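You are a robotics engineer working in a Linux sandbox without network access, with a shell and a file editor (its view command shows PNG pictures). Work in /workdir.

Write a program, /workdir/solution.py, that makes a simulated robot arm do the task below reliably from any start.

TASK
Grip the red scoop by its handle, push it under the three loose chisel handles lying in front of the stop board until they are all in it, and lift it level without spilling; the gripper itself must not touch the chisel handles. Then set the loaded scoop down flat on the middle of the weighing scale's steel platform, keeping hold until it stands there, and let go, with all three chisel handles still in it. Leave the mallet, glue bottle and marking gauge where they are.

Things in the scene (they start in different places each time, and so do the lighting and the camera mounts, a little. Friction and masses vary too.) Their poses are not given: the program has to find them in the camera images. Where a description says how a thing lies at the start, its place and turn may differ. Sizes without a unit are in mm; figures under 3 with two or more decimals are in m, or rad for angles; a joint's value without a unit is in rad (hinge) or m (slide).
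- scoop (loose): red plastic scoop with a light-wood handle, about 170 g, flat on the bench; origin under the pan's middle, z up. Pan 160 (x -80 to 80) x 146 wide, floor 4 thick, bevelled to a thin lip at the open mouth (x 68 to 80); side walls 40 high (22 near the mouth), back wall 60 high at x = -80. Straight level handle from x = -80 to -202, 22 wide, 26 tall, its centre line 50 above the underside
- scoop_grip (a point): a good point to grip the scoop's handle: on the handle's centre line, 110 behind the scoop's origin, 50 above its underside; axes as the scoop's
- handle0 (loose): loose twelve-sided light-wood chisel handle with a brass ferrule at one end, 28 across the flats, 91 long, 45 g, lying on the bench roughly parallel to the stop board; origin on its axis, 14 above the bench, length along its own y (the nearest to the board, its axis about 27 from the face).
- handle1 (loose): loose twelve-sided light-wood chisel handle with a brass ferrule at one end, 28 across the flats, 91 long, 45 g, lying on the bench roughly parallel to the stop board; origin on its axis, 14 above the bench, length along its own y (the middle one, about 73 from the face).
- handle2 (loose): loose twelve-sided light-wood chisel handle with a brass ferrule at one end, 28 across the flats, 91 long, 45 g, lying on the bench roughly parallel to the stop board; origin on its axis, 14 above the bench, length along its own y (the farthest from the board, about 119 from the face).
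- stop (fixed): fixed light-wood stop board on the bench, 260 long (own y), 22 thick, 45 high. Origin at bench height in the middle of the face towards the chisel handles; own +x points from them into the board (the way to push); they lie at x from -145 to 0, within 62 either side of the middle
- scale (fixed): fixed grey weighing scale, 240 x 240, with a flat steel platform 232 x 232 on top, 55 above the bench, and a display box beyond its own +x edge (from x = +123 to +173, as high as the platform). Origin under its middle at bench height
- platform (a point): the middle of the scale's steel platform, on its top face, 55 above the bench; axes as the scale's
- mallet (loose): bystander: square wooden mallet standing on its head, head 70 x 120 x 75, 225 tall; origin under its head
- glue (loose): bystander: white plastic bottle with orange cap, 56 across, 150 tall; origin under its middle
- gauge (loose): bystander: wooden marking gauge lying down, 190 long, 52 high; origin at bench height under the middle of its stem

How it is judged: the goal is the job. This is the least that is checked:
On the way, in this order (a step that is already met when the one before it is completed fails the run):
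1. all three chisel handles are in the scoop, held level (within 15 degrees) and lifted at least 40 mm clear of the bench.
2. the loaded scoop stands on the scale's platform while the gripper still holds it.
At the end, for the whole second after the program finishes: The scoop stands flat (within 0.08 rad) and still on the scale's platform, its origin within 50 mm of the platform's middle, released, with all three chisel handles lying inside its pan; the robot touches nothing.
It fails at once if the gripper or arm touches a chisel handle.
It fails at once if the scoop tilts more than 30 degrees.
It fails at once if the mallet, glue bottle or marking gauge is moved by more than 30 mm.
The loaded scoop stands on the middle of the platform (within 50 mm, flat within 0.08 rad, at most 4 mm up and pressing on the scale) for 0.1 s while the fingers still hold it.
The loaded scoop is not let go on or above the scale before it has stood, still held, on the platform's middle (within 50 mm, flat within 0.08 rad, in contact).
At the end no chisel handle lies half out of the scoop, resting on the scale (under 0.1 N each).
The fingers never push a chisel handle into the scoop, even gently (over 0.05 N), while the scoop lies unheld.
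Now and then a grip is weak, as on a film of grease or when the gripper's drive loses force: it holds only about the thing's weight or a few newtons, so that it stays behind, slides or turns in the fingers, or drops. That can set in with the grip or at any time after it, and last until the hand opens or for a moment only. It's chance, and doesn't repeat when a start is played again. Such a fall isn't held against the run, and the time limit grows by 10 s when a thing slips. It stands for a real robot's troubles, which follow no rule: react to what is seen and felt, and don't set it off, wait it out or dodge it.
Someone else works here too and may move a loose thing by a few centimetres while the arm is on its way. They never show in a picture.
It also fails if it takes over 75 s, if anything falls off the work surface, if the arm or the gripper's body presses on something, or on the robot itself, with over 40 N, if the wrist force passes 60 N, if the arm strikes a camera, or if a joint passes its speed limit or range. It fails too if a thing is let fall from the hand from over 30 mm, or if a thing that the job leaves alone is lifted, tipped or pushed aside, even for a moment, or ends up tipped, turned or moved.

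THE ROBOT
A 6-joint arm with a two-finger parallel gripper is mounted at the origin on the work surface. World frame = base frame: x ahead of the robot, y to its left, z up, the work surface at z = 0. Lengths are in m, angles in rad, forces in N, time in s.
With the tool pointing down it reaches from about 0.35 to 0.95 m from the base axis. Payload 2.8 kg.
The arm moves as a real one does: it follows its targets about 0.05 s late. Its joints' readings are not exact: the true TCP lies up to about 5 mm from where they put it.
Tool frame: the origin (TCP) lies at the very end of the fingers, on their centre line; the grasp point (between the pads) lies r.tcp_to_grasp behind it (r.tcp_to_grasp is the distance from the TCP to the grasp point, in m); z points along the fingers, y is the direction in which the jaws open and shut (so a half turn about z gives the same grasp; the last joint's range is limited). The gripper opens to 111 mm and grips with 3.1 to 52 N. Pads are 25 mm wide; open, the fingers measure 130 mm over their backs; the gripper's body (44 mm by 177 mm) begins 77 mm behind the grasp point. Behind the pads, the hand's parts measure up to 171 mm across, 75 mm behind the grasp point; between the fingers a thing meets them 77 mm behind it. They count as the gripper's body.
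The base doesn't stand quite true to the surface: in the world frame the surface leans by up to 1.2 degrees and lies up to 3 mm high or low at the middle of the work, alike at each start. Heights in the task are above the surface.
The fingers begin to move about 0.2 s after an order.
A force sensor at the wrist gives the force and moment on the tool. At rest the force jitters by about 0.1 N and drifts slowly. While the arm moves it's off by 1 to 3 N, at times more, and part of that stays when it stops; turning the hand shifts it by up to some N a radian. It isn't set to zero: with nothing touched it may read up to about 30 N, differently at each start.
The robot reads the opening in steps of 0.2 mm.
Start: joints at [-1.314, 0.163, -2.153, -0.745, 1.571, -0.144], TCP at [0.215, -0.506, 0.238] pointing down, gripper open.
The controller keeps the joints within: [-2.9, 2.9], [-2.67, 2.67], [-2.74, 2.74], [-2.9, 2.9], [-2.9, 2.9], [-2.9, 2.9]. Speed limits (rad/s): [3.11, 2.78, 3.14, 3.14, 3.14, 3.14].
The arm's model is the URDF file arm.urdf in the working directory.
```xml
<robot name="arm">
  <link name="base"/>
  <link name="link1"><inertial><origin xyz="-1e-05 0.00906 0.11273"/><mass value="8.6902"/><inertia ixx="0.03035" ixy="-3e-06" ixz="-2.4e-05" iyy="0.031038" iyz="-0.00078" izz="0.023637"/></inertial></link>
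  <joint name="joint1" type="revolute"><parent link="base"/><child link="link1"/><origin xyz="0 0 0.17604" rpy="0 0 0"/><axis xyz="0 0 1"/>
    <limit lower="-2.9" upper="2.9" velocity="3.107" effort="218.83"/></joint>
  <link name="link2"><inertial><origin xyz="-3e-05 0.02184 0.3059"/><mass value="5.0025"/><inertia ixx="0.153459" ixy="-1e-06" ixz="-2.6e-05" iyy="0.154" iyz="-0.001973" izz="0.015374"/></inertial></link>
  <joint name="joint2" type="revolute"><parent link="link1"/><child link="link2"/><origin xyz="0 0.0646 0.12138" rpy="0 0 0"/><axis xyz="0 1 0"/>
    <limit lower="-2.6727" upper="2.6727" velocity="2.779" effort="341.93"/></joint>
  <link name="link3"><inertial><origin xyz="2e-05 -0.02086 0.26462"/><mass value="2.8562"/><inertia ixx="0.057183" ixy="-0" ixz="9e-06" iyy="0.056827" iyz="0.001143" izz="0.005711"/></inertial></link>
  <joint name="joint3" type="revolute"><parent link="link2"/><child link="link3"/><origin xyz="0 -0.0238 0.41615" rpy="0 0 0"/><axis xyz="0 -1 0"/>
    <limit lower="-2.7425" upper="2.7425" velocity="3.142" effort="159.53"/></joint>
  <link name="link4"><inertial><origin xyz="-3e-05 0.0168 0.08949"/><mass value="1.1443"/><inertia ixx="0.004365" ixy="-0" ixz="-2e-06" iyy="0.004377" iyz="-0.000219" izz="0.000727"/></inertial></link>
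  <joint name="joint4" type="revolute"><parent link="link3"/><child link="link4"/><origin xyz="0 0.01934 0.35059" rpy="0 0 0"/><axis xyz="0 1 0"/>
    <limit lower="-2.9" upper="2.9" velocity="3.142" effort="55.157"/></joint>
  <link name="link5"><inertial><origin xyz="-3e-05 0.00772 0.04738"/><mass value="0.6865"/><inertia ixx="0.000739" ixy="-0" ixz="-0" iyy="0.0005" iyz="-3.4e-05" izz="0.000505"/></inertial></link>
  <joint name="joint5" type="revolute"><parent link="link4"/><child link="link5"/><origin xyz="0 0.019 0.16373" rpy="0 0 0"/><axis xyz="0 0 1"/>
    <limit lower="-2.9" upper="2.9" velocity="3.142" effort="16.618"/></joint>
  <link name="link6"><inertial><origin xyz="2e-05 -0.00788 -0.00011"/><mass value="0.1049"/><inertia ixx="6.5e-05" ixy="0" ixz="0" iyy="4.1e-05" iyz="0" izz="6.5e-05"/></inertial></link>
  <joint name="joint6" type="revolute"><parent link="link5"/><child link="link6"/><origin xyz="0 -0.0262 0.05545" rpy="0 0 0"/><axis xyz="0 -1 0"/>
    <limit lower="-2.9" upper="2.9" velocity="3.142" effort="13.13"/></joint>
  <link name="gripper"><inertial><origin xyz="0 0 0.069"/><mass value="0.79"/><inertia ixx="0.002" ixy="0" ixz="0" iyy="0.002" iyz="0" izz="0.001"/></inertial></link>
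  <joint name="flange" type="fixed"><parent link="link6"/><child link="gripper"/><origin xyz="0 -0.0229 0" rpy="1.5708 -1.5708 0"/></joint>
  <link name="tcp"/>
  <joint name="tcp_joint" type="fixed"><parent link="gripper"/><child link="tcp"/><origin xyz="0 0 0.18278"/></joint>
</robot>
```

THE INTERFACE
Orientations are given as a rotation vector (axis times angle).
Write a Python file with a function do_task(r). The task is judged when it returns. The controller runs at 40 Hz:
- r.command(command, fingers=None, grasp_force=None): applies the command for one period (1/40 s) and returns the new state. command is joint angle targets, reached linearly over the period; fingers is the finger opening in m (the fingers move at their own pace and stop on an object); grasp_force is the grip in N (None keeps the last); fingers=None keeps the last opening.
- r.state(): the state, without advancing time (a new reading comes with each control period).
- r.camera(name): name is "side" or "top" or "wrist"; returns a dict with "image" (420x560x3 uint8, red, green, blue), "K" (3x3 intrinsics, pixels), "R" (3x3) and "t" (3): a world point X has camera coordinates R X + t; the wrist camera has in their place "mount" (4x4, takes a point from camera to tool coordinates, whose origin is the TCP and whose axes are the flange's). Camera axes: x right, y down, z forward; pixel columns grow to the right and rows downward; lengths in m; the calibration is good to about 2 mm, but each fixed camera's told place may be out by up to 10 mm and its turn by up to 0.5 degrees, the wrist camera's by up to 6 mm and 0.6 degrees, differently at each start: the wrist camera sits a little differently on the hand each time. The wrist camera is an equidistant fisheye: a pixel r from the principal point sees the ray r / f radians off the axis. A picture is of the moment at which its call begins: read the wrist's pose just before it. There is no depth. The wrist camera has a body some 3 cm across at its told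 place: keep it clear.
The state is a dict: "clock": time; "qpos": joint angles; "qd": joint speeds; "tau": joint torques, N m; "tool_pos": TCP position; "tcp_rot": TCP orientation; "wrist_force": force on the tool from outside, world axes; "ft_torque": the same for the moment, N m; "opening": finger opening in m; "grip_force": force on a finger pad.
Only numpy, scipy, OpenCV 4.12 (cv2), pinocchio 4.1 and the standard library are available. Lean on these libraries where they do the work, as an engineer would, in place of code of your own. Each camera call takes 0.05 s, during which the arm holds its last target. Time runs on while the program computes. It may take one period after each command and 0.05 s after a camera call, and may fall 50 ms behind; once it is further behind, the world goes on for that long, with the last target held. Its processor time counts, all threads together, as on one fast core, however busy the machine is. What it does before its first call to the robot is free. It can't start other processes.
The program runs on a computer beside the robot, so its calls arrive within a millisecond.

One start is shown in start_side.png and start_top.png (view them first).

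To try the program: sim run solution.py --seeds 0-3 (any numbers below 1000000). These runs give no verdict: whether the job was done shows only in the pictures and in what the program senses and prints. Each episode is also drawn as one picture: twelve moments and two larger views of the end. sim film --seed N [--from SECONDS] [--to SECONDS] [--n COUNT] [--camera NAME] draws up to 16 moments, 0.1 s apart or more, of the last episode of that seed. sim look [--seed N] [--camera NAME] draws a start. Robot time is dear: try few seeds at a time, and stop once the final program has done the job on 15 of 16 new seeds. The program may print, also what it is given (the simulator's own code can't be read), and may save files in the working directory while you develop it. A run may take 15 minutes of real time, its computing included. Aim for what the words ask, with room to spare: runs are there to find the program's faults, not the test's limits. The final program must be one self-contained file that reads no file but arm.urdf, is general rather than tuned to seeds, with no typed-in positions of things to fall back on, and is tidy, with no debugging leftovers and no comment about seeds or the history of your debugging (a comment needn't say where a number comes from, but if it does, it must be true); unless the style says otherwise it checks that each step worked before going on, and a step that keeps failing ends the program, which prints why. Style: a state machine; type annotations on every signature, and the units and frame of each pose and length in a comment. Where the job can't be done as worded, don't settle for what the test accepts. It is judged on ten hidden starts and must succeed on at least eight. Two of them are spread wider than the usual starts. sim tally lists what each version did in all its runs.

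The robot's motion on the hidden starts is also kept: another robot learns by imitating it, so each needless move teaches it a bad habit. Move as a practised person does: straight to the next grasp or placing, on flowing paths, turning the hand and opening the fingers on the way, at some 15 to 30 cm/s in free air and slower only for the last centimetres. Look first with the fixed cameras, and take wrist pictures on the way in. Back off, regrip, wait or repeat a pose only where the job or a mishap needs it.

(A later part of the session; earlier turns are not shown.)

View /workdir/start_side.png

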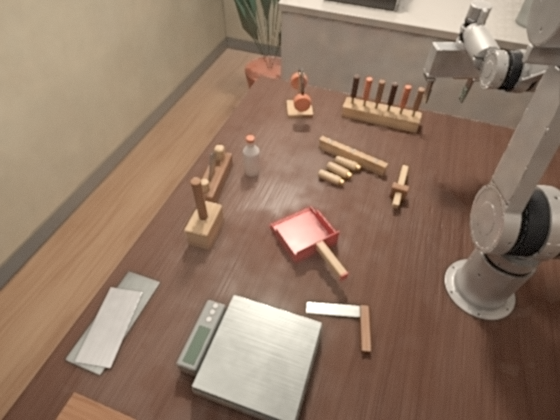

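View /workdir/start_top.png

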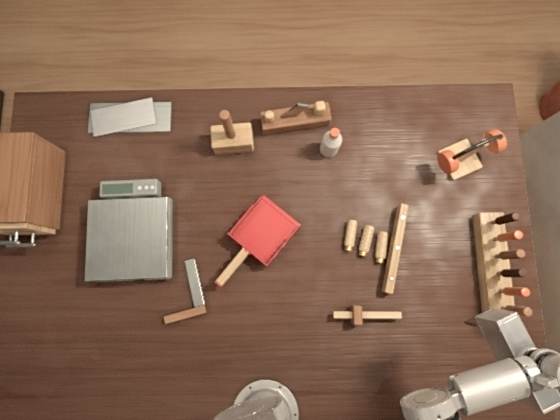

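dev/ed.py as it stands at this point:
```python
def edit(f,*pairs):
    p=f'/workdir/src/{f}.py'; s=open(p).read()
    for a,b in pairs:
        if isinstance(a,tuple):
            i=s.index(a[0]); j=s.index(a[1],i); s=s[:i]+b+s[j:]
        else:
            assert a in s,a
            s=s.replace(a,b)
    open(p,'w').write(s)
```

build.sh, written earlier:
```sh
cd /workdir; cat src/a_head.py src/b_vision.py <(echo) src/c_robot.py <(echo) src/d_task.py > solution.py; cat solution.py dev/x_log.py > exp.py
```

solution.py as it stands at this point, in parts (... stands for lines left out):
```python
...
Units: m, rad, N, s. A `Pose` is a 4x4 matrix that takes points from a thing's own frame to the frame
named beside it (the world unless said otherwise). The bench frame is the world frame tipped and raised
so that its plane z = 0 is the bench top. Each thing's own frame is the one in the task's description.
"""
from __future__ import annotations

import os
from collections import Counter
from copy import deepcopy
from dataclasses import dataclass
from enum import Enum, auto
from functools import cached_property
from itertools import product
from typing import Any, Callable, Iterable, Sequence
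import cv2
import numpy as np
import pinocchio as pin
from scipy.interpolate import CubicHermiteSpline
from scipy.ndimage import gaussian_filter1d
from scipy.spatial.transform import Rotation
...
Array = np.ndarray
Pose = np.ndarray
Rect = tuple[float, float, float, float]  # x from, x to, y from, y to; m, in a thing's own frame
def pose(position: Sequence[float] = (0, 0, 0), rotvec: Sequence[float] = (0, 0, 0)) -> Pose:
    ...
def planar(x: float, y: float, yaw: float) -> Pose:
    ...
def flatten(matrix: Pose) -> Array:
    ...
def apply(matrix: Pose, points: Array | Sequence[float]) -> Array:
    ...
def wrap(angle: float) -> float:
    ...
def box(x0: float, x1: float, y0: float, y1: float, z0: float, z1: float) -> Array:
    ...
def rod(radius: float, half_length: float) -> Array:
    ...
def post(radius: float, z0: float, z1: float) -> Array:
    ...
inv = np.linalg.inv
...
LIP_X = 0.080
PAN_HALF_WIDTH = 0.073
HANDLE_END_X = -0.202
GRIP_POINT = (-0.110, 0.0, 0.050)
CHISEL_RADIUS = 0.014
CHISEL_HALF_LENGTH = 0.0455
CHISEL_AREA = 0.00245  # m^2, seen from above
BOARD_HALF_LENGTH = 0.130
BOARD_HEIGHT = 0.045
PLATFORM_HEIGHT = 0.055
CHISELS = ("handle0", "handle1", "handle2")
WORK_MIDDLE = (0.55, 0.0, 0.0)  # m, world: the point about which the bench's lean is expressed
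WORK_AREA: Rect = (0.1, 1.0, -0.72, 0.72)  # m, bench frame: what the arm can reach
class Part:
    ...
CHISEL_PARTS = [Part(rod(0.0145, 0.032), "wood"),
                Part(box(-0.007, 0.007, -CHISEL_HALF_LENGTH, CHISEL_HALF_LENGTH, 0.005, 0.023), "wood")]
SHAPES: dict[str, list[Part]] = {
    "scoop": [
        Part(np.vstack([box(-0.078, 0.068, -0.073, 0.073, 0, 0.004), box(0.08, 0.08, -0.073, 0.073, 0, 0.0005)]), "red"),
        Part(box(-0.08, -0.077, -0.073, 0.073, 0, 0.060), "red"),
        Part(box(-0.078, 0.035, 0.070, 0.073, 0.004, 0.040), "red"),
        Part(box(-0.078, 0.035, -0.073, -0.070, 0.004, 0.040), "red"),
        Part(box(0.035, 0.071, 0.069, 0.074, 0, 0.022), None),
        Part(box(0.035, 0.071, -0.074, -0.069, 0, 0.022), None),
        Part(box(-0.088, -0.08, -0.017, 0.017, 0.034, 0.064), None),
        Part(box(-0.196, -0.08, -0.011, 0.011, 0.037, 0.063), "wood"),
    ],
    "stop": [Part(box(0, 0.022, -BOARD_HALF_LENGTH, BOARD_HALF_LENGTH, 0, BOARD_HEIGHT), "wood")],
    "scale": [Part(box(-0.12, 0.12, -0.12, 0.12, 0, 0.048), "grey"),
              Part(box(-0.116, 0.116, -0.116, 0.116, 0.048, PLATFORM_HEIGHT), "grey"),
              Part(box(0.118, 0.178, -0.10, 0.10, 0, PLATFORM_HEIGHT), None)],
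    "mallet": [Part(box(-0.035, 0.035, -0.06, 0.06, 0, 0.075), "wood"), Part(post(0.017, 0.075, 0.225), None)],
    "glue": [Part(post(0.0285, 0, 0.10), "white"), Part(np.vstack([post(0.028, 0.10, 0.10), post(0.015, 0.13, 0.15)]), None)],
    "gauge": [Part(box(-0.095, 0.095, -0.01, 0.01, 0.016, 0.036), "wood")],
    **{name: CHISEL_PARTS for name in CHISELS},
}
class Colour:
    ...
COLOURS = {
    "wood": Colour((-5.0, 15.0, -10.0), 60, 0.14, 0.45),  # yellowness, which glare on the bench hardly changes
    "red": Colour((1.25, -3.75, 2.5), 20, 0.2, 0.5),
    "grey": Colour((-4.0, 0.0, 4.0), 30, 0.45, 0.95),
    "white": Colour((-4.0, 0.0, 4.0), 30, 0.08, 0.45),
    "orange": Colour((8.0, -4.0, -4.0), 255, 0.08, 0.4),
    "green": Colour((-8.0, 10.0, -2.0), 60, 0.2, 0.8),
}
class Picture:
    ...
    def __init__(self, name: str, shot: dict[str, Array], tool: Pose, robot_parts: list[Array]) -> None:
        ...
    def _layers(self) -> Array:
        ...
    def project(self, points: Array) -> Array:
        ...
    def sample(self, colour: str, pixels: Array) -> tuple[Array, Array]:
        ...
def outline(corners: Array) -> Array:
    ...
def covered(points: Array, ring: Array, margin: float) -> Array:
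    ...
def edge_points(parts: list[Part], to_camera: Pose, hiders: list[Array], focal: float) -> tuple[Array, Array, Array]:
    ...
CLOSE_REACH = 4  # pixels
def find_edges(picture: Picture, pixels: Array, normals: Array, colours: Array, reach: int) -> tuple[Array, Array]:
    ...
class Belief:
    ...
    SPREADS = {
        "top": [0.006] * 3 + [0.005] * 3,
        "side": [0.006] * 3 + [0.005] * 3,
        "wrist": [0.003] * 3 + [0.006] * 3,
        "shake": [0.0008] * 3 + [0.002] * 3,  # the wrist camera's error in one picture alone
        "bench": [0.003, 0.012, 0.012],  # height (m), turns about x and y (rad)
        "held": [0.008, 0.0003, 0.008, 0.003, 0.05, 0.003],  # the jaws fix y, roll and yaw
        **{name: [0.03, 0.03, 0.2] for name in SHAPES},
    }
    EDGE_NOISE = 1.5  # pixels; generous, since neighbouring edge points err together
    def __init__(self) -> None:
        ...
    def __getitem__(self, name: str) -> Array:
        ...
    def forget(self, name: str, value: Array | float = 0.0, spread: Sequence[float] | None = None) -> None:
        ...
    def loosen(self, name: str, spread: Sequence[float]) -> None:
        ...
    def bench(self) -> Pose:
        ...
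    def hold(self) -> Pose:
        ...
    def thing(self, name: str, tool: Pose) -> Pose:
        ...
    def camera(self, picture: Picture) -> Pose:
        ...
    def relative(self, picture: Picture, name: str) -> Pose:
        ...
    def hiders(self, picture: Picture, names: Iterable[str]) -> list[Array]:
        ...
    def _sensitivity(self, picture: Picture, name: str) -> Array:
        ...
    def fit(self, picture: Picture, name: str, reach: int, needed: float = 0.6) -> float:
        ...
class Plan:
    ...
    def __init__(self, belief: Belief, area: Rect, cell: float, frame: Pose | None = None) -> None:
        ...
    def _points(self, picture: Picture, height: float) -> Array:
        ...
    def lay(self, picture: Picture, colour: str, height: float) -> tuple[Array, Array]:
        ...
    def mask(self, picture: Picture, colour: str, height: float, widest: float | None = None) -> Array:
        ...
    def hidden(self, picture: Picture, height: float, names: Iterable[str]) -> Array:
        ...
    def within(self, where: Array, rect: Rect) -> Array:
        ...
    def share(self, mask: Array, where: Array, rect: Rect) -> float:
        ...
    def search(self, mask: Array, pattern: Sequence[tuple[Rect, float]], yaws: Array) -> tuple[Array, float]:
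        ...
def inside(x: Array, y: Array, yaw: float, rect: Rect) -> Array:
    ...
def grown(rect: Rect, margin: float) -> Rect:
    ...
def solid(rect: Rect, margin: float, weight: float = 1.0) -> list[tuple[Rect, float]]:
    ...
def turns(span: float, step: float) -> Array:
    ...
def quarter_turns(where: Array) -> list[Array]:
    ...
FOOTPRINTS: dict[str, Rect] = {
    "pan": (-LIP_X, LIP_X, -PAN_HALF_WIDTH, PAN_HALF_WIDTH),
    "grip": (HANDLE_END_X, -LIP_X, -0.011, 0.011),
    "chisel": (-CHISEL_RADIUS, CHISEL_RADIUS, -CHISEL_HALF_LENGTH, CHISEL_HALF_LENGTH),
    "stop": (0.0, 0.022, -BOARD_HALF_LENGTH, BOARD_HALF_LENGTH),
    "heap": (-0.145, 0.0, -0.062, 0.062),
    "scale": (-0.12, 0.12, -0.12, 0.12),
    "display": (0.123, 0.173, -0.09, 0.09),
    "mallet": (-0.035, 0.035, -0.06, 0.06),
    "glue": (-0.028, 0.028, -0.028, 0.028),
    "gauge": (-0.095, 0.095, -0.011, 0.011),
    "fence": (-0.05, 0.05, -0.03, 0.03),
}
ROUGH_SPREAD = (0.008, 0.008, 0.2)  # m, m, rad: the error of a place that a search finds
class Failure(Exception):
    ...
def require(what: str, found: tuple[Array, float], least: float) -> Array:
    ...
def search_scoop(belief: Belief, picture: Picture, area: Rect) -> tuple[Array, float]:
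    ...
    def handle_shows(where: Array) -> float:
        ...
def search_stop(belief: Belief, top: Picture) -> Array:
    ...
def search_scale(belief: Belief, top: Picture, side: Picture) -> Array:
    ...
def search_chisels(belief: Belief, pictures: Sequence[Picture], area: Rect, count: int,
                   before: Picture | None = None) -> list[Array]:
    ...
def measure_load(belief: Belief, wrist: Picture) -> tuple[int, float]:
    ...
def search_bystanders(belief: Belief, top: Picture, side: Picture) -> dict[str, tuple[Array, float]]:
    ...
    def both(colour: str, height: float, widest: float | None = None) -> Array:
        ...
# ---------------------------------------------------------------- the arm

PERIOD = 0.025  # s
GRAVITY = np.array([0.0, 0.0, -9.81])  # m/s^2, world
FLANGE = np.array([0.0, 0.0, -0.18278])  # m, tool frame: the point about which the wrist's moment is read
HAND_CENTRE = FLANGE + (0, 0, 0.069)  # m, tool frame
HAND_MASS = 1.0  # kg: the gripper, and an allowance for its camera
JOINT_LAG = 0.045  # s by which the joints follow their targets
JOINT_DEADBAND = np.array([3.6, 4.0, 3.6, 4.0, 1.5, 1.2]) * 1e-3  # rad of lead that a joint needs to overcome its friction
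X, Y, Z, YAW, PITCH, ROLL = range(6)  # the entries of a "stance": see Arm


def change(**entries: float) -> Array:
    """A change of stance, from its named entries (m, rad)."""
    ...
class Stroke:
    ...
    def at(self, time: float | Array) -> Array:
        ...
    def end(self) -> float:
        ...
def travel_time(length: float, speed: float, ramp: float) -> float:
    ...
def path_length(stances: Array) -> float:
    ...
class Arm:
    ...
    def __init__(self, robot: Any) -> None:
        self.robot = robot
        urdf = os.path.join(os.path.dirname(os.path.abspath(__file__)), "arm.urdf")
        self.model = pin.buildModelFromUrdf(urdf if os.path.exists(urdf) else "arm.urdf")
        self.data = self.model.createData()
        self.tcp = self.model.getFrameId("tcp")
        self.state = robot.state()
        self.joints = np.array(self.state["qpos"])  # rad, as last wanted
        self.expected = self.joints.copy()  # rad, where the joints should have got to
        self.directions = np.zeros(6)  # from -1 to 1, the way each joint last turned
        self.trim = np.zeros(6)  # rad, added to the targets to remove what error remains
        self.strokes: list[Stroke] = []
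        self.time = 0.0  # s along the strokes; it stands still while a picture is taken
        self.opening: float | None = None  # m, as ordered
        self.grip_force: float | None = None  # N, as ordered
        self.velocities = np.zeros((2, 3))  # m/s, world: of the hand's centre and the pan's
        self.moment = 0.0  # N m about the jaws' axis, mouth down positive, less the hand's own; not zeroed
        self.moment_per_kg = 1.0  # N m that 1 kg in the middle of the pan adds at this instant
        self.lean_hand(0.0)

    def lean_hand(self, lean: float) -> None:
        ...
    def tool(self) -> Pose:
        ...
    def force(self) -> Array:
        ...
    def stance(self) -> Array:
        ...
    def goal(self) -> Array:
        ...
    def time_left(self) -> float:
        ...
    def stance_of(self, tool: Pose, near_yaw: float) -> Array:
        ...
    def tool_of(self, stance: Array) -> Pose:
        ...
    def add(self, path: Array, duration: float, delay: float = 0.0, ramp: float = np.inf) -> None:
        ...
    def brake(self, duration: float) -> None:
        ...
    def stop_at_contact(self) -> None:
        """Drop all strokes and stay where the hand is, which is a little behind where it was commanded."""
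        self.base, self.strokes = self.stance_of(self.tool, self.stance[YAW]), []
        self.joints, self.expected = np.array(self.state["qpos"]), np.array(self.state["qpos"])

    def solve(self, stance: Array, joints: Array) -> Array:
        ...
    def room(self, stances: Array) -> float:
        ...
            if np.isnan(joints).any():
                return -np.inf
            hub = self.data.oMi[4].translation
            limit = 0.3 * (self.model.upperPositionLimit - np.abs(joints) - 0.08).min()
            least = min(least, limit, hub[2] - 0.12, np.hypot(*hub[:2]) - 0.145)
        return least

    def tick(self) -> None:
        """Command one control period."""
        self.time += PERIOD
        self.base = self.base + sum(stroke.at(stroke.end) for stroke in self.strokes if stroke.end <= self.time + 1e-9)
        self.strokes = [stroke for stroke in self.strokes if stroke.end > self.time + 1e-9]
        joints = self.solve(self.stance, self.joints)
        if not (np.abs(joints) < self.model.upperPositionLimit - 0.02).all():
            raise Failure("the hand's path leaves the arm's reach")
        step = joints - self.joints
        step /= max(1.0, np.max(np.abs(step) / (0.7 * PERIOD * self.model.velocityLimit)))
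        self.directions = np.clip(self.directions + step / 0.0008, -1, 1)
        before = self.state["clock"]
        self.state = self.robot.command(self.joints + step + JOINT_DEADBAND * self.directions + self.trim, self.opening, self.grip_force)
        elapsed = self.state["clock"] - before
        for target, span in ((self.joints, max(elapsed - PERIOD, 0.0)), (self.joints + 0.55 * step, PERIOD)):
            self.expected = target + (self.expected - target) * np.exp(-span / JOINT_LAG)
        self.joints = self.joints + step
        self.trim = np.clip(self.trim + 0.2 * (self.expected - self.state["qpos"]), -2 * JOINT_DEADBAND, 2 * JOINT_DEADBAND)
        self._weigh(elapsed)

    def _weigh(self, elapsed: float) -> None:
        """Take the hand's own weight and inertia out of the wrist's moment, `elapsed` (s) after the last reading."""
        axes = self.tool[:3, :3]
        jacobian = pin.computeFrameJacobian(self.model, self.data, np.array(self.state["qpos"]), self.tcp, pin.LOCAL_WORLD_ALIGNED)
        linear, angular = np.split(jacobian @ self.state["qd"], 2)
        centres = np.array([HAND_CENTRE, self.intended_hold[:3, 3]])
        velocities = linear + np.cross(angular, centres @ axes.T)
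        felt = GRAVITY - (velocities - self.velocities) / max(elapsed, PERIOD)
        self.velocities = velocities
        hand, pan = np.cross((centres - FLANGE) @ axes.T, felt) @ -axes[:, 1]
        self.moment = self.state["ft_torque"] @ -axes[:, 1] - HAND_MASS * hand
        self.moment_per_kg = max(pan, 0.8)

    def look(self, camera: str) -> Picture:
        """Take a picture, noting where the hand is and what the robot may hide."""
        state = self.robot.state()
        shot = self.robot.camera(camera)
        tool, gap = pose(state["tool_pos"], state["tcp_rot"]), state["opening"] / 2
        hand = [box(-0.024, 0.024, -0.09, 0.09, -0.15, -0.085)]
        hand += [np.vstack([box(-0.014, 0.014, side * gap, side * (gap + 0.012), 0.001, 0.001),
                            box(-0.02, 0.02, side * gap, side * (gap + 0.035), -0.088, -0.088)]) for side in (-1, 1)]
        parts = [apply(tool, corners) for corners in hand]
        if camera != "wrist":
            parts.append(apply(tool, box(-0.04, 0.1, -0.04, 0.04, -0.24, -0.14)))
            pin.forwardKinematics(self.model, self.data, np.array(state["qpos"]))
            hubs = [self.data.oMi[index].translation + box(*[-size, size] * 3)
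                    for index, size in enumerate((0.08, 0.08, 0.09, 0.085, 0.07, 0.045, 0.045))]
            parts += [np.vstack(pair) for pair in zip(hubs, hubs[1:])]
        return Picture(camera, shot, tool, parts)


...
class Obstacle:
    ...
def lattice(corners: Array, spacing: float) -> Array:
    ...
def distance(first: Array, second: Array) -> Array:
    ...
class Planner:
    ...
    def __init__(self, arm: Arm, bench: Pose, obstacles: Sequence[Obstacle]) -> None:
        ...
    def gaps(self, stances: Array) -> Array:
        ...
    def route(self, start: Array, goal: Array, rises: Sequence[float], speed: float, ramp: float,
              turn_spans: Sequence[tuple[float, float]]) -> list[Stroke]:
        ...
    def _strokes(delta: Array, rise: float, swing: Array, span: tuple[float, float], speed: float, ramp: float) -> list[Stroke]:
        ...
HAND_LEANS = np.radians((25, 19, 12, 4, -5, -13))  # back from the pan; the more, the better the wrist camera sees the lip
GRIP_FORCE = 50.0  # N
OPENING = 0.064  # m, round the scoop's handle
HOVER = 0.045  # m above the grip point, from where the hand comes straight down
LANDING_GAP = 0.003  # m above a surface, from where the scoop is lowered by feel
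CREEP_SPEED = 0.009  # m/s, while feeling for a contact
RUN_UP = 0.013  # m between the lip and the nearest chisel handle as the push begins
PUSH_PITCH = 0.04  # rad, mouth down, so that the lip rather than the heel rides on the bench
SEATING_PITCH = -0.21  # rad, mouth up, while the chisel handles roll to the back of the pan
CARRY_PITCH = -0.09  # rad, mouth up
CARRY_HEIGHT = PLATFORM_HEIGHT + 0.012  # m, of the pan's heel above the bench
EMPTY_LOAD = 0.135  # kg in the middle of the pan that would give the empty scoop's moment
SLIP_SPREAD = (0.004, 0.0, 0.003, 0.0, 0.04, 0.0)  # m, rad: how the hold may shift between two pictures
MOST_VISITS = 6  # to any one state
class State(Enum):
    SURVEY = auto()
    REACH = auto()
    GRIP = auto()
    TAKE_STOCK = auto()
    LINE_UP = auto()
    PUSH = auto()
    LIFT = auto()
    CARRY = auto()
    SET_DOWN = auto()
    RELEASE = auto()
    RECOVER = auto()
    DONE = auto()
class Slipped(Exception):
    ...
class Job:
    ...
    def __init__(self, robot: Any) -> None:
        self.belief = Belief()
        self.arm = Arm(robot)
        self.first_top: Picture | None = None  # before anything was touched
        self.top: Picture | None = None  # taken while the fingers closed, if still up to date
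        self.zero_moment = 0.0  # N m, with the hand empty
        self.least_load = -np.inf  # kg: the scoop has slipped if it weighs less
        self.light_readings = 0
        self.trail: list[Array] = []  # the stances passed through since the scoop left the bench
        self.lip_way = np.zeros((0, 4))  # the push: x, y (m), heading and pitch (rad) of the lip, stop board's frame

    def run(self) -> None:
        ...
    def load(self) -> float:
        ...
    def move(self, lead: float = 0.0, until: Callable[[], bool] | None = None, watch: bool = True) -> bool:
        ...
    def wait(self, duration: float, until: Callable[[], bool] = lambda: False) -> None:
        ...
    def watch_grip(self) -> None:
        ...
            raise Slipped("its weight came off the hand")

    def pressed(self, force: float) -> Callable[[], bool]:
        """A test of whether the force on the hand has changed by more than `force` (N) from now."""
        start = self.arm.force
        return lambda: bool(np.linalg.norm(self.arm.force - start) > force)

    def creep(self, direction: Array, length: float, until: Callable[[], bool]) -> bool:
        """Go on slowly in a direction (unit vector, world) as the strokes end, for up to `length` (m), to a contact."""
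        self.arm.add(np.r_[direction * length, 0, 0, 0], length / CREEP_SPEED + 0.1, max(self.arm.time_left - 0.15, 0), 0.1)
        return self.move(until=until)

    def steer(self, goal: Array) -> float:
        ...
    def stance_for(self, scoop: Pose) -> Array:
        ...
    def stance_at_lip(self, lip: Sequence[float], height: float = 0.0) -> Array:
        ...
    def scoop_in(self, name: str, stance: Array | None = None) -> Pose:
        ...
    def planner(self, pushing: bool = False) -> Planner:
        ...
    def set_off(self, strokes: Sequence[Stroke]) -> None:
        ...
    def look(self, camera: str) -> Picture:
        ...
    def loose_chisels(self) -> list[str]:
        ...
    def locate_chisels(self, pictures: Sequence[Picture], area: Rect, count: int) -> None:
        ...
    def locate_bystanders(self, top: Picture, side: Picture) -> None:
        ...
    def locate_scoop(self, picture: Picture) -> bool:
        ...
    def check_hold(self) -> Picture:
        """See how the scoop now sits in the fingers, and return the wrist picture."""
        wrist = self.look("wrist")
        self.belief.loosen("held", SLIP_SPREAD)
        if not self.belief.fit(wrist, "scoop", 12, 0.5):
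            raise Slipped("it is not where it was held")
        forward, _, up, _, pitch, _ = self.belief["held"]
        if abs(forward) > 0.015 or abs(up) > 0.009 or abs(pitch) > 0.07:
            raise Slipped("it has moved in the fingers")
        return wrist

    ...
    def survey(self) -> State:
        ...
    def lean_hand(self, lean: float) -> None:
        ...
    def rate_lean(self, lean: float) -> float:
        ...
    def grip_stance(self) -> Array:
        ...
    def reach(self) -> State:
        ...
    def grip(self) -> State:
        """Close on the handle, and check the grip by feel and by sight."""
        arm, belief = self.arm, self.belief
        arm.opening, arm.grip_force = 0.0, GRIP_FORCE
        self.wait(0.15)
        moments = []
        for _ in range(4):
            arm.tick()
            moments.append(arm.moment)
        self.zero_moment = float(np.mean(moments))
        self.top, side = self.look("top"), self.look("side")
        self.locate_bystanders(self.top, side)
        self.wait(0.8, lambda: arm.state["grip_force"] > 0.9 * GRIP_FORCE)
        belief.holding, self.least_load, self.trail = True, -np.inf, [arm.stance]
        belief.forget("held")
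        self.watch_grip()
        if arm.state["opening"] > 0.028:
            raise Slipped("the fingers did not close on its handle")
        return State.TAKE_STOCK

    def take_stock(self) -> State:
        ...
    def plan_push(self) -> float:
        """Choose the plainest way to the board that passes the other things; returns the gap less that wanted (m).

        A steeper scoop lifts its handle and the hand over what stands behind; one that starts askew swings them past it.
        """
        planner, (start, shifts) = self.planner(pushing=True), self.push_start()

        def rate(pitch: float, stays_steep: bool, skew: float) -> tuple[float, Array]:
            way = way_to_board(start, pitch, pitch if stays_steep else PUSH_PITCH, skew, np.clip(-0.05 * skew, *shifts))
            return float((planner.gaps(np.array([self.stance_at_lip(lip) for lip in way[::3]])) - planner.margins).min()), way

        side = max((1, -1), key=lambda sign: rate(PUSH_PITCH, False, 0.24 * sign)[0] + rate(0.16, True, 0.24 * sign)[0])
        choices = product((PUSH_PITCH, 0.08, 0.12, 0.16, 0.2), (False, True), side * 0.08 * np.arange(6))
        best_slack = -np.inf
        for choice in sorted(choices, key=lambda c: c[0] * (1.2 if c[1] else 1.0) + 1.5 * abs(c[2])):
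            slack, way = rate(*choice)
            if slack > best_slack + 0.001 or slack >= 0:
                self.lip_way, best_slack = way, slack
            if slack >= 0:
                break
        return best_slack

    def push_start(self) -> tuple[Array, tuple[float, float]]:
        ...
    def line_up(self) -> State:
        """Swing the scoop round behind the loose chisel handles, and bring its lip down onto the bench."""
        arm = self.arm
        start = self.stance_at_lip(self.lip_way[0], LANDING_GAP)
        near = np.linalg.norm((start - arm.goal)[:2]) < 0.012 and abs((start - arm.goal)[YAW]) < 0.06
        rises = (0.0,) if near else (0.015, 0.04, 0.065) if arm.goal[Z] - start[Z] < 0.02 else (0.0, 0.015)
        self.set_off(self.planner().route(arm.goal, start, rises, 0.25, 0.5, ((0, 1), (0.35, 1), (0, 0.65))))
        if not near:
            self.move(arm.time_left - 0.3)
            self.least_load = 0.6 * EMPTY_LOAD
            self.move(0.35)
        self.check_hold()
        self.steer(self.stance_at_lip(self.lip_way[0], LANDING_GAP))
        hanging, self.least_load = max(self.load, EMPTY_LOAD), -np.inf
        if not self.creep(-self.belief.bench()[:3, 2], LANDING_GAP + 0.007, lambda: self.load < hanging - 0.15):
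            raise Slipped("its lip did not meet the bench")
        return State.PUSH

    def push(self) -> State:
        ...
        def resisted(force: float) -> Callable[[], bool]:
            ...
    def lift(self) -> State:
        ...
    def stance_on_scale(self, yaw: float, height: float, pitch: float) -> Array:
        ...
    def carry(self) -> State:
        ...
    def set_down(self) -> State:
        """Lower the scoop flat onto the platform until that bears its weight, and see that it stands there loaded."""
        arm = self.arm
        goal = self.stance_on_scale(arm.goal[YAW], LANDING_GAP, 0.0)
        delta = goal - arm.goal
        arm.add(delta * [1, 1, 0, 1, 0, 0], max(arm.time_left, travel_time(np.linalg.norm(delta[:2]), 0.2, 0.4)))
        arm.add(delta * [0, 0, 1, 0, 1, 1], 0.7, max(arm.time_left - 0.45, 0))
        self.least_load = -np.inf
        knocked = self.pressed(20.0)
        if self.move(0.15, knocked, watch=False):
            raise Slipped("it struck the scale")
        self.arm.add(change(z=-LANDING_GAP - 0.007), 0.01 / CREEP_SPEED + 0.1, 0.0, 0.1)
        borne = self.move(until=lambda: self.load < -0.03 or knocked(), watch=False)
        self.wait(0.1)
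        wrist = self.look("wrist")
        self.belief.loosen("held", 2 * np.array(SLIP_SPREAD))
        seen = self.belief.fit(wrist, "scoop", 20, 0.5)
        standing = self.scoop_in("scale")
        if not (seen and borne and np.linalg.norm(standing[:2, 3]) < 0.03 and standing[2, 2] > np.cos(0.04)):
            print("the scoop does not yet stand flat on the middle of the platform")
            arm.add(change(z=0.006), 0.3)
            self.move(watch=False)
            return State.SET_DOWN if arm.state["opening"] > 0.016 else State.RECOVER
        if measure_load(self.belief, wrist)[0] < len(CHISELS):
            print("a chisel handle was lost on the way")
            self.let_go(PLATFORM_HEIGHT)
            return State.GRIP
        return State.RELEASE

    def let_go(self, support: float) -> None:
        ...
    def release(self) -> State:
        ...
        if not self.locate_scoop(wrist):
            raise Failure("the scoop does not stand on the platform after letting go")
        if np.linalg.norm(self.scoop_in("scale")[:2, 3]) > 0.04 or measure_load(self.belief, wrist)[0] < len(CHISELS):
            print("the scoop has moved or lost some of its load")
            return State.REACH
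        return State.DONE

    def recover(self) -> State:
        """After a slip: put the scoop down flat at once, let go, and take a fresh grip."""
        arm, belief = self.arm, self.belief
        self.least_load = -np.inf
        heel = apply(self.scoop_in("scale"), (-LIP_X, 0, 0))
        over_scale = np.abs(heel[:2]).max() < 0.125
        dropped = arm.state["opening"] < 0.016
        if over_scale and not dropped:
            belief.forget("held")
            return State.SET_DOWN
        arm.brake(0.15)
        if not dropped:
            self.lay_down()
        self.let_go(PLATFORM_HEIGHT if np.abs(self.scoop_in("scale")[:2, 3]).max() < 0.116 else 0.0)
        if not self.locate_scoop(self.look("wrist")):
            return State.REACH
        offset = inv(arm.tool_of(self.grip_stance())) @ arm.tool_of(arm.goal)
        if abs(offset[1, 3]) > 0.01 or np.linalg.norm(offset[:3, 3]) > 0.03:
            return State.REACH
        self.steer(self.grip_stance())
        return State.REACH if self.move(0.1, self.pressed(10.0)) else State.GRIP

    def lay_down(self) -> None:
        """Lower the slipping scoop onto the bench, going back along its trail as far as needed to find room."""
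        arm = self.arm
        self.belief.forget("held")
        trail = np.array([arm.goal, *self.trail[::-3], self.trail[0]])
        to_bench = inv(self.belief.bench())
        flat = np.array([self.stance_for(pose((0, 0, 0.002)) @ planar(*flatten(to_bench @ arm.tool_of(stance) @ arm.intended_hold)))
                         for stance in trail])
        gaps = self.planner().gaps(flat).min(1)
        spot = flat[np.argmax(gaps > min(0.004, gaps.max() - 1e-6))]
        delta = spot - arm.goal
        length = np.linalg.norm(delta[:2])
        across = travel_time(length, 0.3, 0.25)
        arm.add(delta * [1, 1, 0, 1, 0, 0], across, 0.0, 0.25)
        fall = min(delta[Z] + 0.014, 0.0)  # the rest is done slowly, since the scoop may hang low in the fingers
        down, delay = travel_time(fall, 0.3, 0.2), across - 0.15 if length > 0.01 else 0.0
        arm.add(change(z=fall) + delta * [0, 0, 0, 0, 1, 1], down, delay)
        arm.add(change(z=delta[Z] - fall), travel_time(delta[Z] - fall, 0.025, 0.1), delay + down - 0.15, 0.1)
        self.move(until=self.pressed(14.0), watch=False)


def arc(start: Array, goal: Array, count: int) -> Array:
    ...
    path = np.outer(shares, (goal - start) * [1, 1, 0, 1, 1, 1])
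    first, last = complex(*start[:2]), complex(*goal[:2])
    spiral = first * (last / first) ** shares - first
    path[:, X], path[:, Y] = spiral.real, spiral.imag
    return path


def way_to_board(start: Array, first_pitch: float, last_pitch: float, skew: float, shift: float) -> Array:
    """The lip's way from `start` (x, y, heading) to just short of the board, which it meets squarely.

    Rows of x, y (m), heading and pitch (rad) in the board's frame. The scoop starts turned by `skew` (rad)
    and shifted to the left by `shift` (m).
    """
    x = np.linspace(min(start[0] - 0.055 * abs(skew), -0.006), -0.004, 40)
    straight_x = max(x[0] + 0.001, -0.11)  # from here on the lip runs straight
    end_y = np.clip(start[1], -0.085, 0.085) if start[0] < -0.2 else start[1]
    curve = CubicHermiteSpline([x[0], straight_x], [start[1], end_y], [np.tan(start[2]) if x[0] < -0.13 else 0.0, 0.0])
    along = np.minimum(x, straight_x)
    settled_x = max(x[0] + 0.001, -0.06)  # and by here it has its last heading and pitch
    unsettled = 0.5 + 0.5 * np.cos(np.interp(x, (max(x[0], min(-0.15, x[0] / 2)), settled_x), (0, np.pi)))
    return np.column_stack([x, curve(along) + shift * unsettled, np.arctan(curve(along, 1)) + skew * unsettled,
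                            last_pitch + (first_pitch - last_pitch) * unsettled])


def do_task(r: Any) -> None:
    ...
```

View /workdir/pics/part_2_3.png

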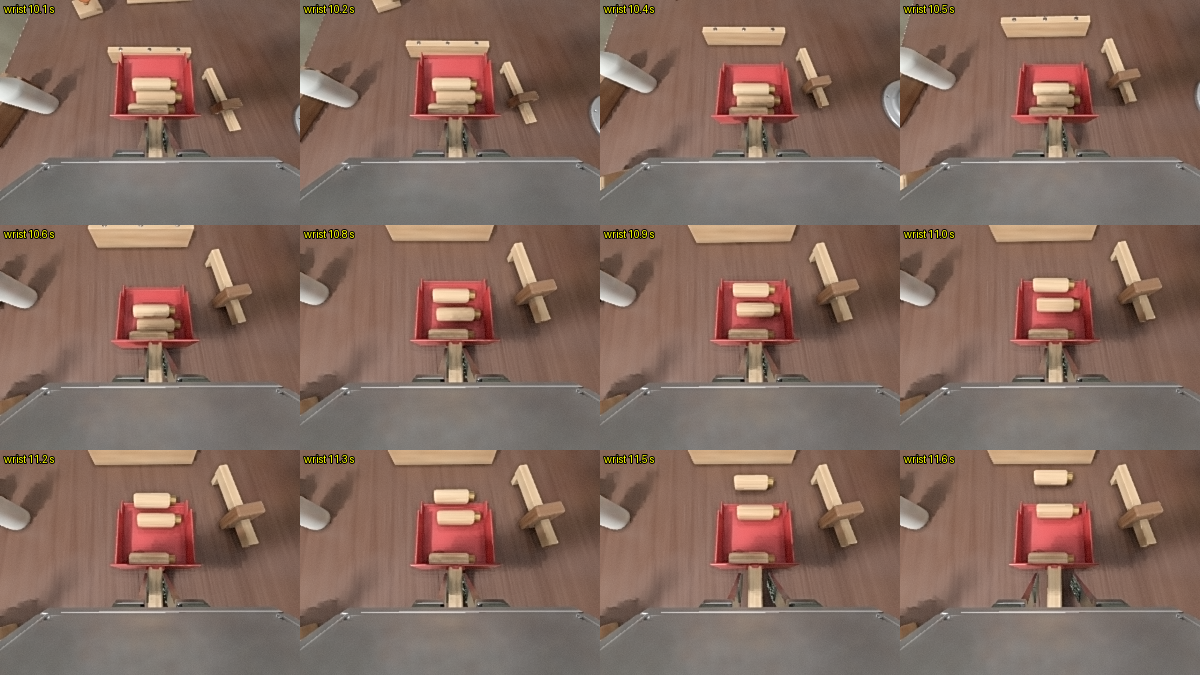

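```bash
cd /workdir; python - <<'E'
import sys; sys.path.insert(0,'dev')
from ed import edit
edit('c_robot',
(('JOINT_LAG =','X, Y, Z'),'''PICTURE_TIME = 0.05  # s for which the arm holds its target while a picture is taken
FRICTION_LEAD = np.array([4.2, 4.2, 4.0, 4.2, 1.3, 1.6]) * 1e-3  # rad of lead that a joint needs to overcome its friction
INERTIA_LEAD = np.array([2.2, 3.7, 1.2, 0.4, 0.4, 0.2]) * 1e-3  # s^2: and to be accelerated, per rad/s^2
SERVO_FADE = 4.0  # 1/s: the rate at which the joints' servos take over a steady lead,
SERVO_SLOW = 0.3  # rad/s: which they do only while no joint is faster than this
'''),
('''        self.expected = self.joints.copy()  # rad, where the joints should have got to
''','''        self.speeds = np.zeros(6)  # rad/s, as last wanted
'''),
('''        self.trim = np.zeros(6)  # rad, added to the targets to remove what error remains
''','''        self.lead = np.zeros(6)  # rad, added to the targets against friction
'''),
('''        self.time = 0.0  # s along the strokes; it stands still while a picture is taken
''','''        self.time = 0.0  # s along the strokes
        self.owed = 0.0  # s along the strokes to be made up after a picture
'''),
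('''        self.joints, self.expected = np.array(self.state["qpos"]), np.array(self.state["qpos"])
''','''        self.joints, self.speeds = np.array(self.state["qpos"]), np.zeros(6)
'''),
(('    def tick(self)','    def _weigh'),'''    def tick(self) -> None:
        """Command one control period."""
        span, self.owed = PERIOD + self.owed, 0.0
        self.time += span
        self.base = self.base + sum(stroke.at(stroke.end) for stroke in self.strokes if stroke.end <= self.time + 1e-9)
        self.strokes = [stroke for stroke in self.strokes if stroke.end > self.time + 1e-9]
        joints = self.solve(self.stance, self.joints)
        if not (np.abs(joints) < self.model.upperPositionLimit - 0.02).all():
            raise Failure("the hand's path leaves the arm's reach")
        step = joints - self.joints
        step /= max(1.0, np.max(np.abs(step) / (0.7 * PERIOD * self.model.velocityLimit)))
        speeds, directions = step / span, np.clip(self.directions + step / 0.0008, -1, 1)
        if np.abs(speeds).max() < SERVO_SLOW:
            self.lead *= np.exp(-SERVO_FADE * span)
        self.lead += FRICTION_LEAD * (directions - self.directions)
        accelerations = np.clip((speeds - self.speeds) / span, -4, 4)
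        self.joints, self.speeds, self.directions = self.joints + step, speeds, directions
        before = self.state["clock"]
        self.state = self.robot.command(self.joints + self.lead + INERTIA_LEAD * accelerations, self.opening, self.grip_force)
        self._weigh(self.state["clock"] - before)

'''),
('''        self.moment = self.state["ft_torque"] @ -axes[:, 1] - HAND_MASS * hand
        self.moment_per_kg = max(pan, 0.8)
''','''        if elapsed < 1.5 * PERIOD:  # across a pause the acceleration is not known
            self.moment = self.state["ft_torque"] @ -axes[:, 1] - HAND_MASS * hand
            self.moment_per_kg = max(pan, 0.8)
'''),
('felt = GRAVITY - (velocities - self.velocities) / max(elapsed, PERIOD)','felt = GRAVITY - (velocities - self.velocities) / PERIOD'),
('''        state = self.robot.state()
        shot = self.robot.camera(camera)
''','''        if self.time_left > 2 * PICTURE_TIME:  # a longer step before and after keeps the hand moving through the pause
            self.owed += PICTURE_TIME / 2
            self.tick()
            self.owed = PICTURE_TIME / 2
        state = self.robot.state()
        shot = self.robot.camera(camera)
'''),
)
edit('d_task',
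('''        self.light_readings = 0
''','''        self.light_readings = 0
        self.firm_hold = np.zeros(6)  # the belief's "held" entry when the grip was last found firm
'''),
('''        forward, _, up, _, pitch, _ = self.belief["held"]
''','''        forward, _, up, _, pitch, _ = self.belief["held"] - self.firm_hold
'''),
('''        belief.forget("held")
        self.watch_grip()''','''        belief.forget("held")
        self.firm_hold = belief["held"]
        self.watch_grip()'''),
('''    def creep(self''','''    def borne(self, load: float) -> Callable[[], bool]:
        """A test of whether a surface has taken weight off the hand, down to `load` (kg), for two readings in a row."""
        readings: deque[float] = deque([np.inf], maxlen=2)

        def test() -> bool:
            readings.append(self.load)
            return max(readings) < load

        return test

    def creep(self'''),
('lambda: self.load < hanging - 0.15)','self.borne(hanging - 0.15))'),
('''        borne = self.move(until=lambda: self.load < -0.03 or knocked(), watch=False)''','''        landed = self.borne(-0.03)
        borne = self.move(until=lambda: landed() or knocked(), watch=False)'''),
(('    def recover(self)','        self.let_go(PLATFORM_HEIGHT if'),'''    def recover(self) -> State:
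        """After a slip: go on if the grip is firm again and the load is safe; else put the scoop down and grip it afresh."""
        arm = self.arm
        loaded, self.least_load = self.least_load > 0.7 * EMPTY_LOAD, -np.inf
        arm.brake(0.2)
        front = self.catch() if loaded else None
        if front is not None:
            return State.LIFT if front > 0.04 else State.CARRY
        if arm.state["opening"] > 0.016:
            self.belief.forget("held")
            self.firm_hold = self.belief["held"]
            if np.abs(apply(self.scoop_in("scale", arm.goal), (-LIP_X, 0, 0))[:2]).max() < 0.12:
                return State.SET_DOWN
            self.lay_down()
        self.move(watch=False)
'''),
('''    def lay_down(self) -> None:''','''    def catch(self) -> float | None:
        """If the grip is back, learn how the scoop now sits and raise its mouth again.

        Returns how far forward the load reaches (m, scoop frame), or None if the scoop must be put down.
        """
        arm, belief = self.arm, self.belief
        loads = []
        for _ in range(5):
            arm.tick()
            loads.append(self.load)
        if arm.state["grip_force"] < 0.8 * GRIP_FORCE or np.median(loads[-3:]) < EMPTY_LOAD:
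            return None
        wrist = self.look("wrist")
        sags = [self.firm_hold + (0, 0, 0, 0, sag, 0) for sag in (0.05, 0.18, 0.31)]
        for hold in sags:
            belief.forget("held", hold)
            belief.loosen("held", SLIP_SPREAD)
            if belief.fit(wrist, "scoop", 14, 0.7):
                break
        else:
            return None
        forward, _, up, _, pitch, _ = belief["held"]
        if abs(forward) > 0.02 or abs(up) > 0.012 or pitch > 0.35:
            return None
        self.firm_hold = belief["held"]
        righting = change(pitch=min(CARRY_PITCH - pitch - arm.goal[PITCH], 0.0))
        if arm.room([arm.goal + righting]) < -0.015:
            return None
        arm.add(righting, 0.3)
        arm.add(change(), 0.5)
        self.move()
        count, front = measure_load(belief, self.check_hold())
        return front if count >= len(CHISELS) else None

    def lay_down(self) -> None:'''),
('''        self.belief.forget("held")
        trail =''','''        trail ='''),
('''        arm.add(change(z=fall) + delta * [0, 0, 0, 0, 1, 1], down, delay)
        arm.add(change(z=delta[Z] - fall), travel_time(delta[Z] - fall, 0.025, 0.1), delay + down - 0.15, 0.1)
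''','''        arm.add(change(z=fall), down, delay)
        arm.add(delta * [0, 0, 1, 0, 1, 1] - change(z=fall), max(travel_time(delta[Z] - fall, 0.022, 0.1), 0.5), delay + down - 0.15, 0.1)
'''),
# later-settling push
('''        def rate(pitch: float, stays_steep: bool, skew: float) -> tuple[float, Array]:
            way = way_to_board(start, pitch, pitch if stays_steep else PUSH_PITCH, skew, np.clip(-0.05 * skew, *shifts))
''','''        def rate(pitch: float, stays_steep: bool, skew: float, late: bool = False) -> tuple[float, Array]:
            shift = np.clip((-0.15 if late else -0.05) * skew, *shifts)
            way = way_to_board(start, pitch, pitch if stays_steep else PUSH_PITCH, skew, shift, late)
'''),
('''        choices = product((PUSH_PITCH, 0.08, 0.12, 0.16, 0.2), (False, True), side * 0.08 * np.arange(6))
''','''        choices = product((PUSH_PITCH, 0.08, 0.12, 0.16, 0.2), (False, True), side * 0.08 * np.arange(6))
        last_resorts = product((0.16, 0.2), (True,), side * 0.08 * np.arange(2, 6), (True,))
'''),
('''        for choice in sorted(choices, key=lambda c: c[0] * (1.2 if c[1] else 1.0) + 1.5 * abs(c[2])):''','''        for choice in [*sorted(choices, key=lambda c: c[0] * (1.2 if c[1] else 1.0) + 1.5 * abs(c[2])), *last_resorts]:'''),
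('skew: float, shift: float) -> Array:','skew: float, shift: float, late: bool) -> Array:'),
('''    and shifted to the left by `shift` (m).''','''    and shifted to the left by `shift` (m); if `late`, it straightens only just before the board and keeps a little of both.'''),
('''    settled_x = max(x[0] + 0.001, -0.06)''','''    settled_x = max(x[0] + 0.001, -0.004 if late else -0.06)'''),
('''    return np.column_stack([x, curve(along) + shift * unsettled, np.arctan(curve(along, 1)) + skew * unsettled,
''','''    kept_shift, kept_skew = (np.clip(shift, -0.012, 0.012), np.clip(skew, -0.04, 0.04)) if late else (0.0, 0.0)
    return np.column_stack([x, curve(along) + kept_shift + (shift - kept_shift) * unsettled,
                            np.arctan(curve(along, 1)) + kept_skew + (skew - kept_skew) * unsettled,
'''),
)
edit('a_head',('import Counter','import Counter, deque'))
E
bash dev/build.sh; OMP_NUM_THREADS=1 python dev/t3.py "[4,7,24,28,33,0]"
```

```text
4 3 [0.85 0.92 0.71 0.11 0.21] r 0.51 yaw -0.5 0.0  lean 25 push p0.20-0.20 skew-0.24 sl0 | T3.1 rise80 sw50 by16 oth17 room37 | T3.0 rise0 sw49 by26 oth11 room172 | t 1.0 0.4 0.1
7 3 [0.81 0.88 0.69 0.16 0.34] r 0.59 yaw -0.2 0.0  lean 25 push p0.16-0.16 skew0.16 sl17 | T2.1 rise47 sw50 by28 oth16 room36 | T3.4 rise0 sw0 by27 oth11 room164 | t 0.8 0.1 0.0
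24 3 [0.64 0.88 0.61 0.1  0.32] r 0.44 yaw -0.9 0.2  lean 25 push p0.16-0.16 skew0.24 sl-7 | T1.6 rise47 sw0 by13 oth14 room-4 | T2.8 rise0 sw0 by-3 oth11 room177 | t 2.1 0.0 0.0
28 3 [0.69 0.47 0.67 0.07 0.27] r 0.54 yaw -1.0 0.2  lean 25 push p0.20-0.20 skew0.40 sl0 | T2.0 rise56 sw0 by33 oth22 room99 | T3.9 rise0 sw119 by19 oth11 room82 | t 1.0 0.0 0.2
33 3 [0.67 0.91 0.64 0.1  0.23] r 0.61 yaw -0.6 0.1  lean 25 push p0.16-0.16 skew0.16 sl3 | T2.3 rise47 sw50 by27 oth19 room57 | T3.7 rise1 sw0 by20 oth12 room139 | t 0.8 0.1 0.0 s:scoop
0 3 [0.77 0.92 0.63 0.16 0.15] r 0.55 yaw -0.7 0.2  lean 25 push p0.08-0.04 skew0.16 sl1 | T1.8 rise32 sw80 by15 oth13 room51 | T3.4 rise0 sw0 by48 oth11 room143 | t 0.7 0.2 0.0
```

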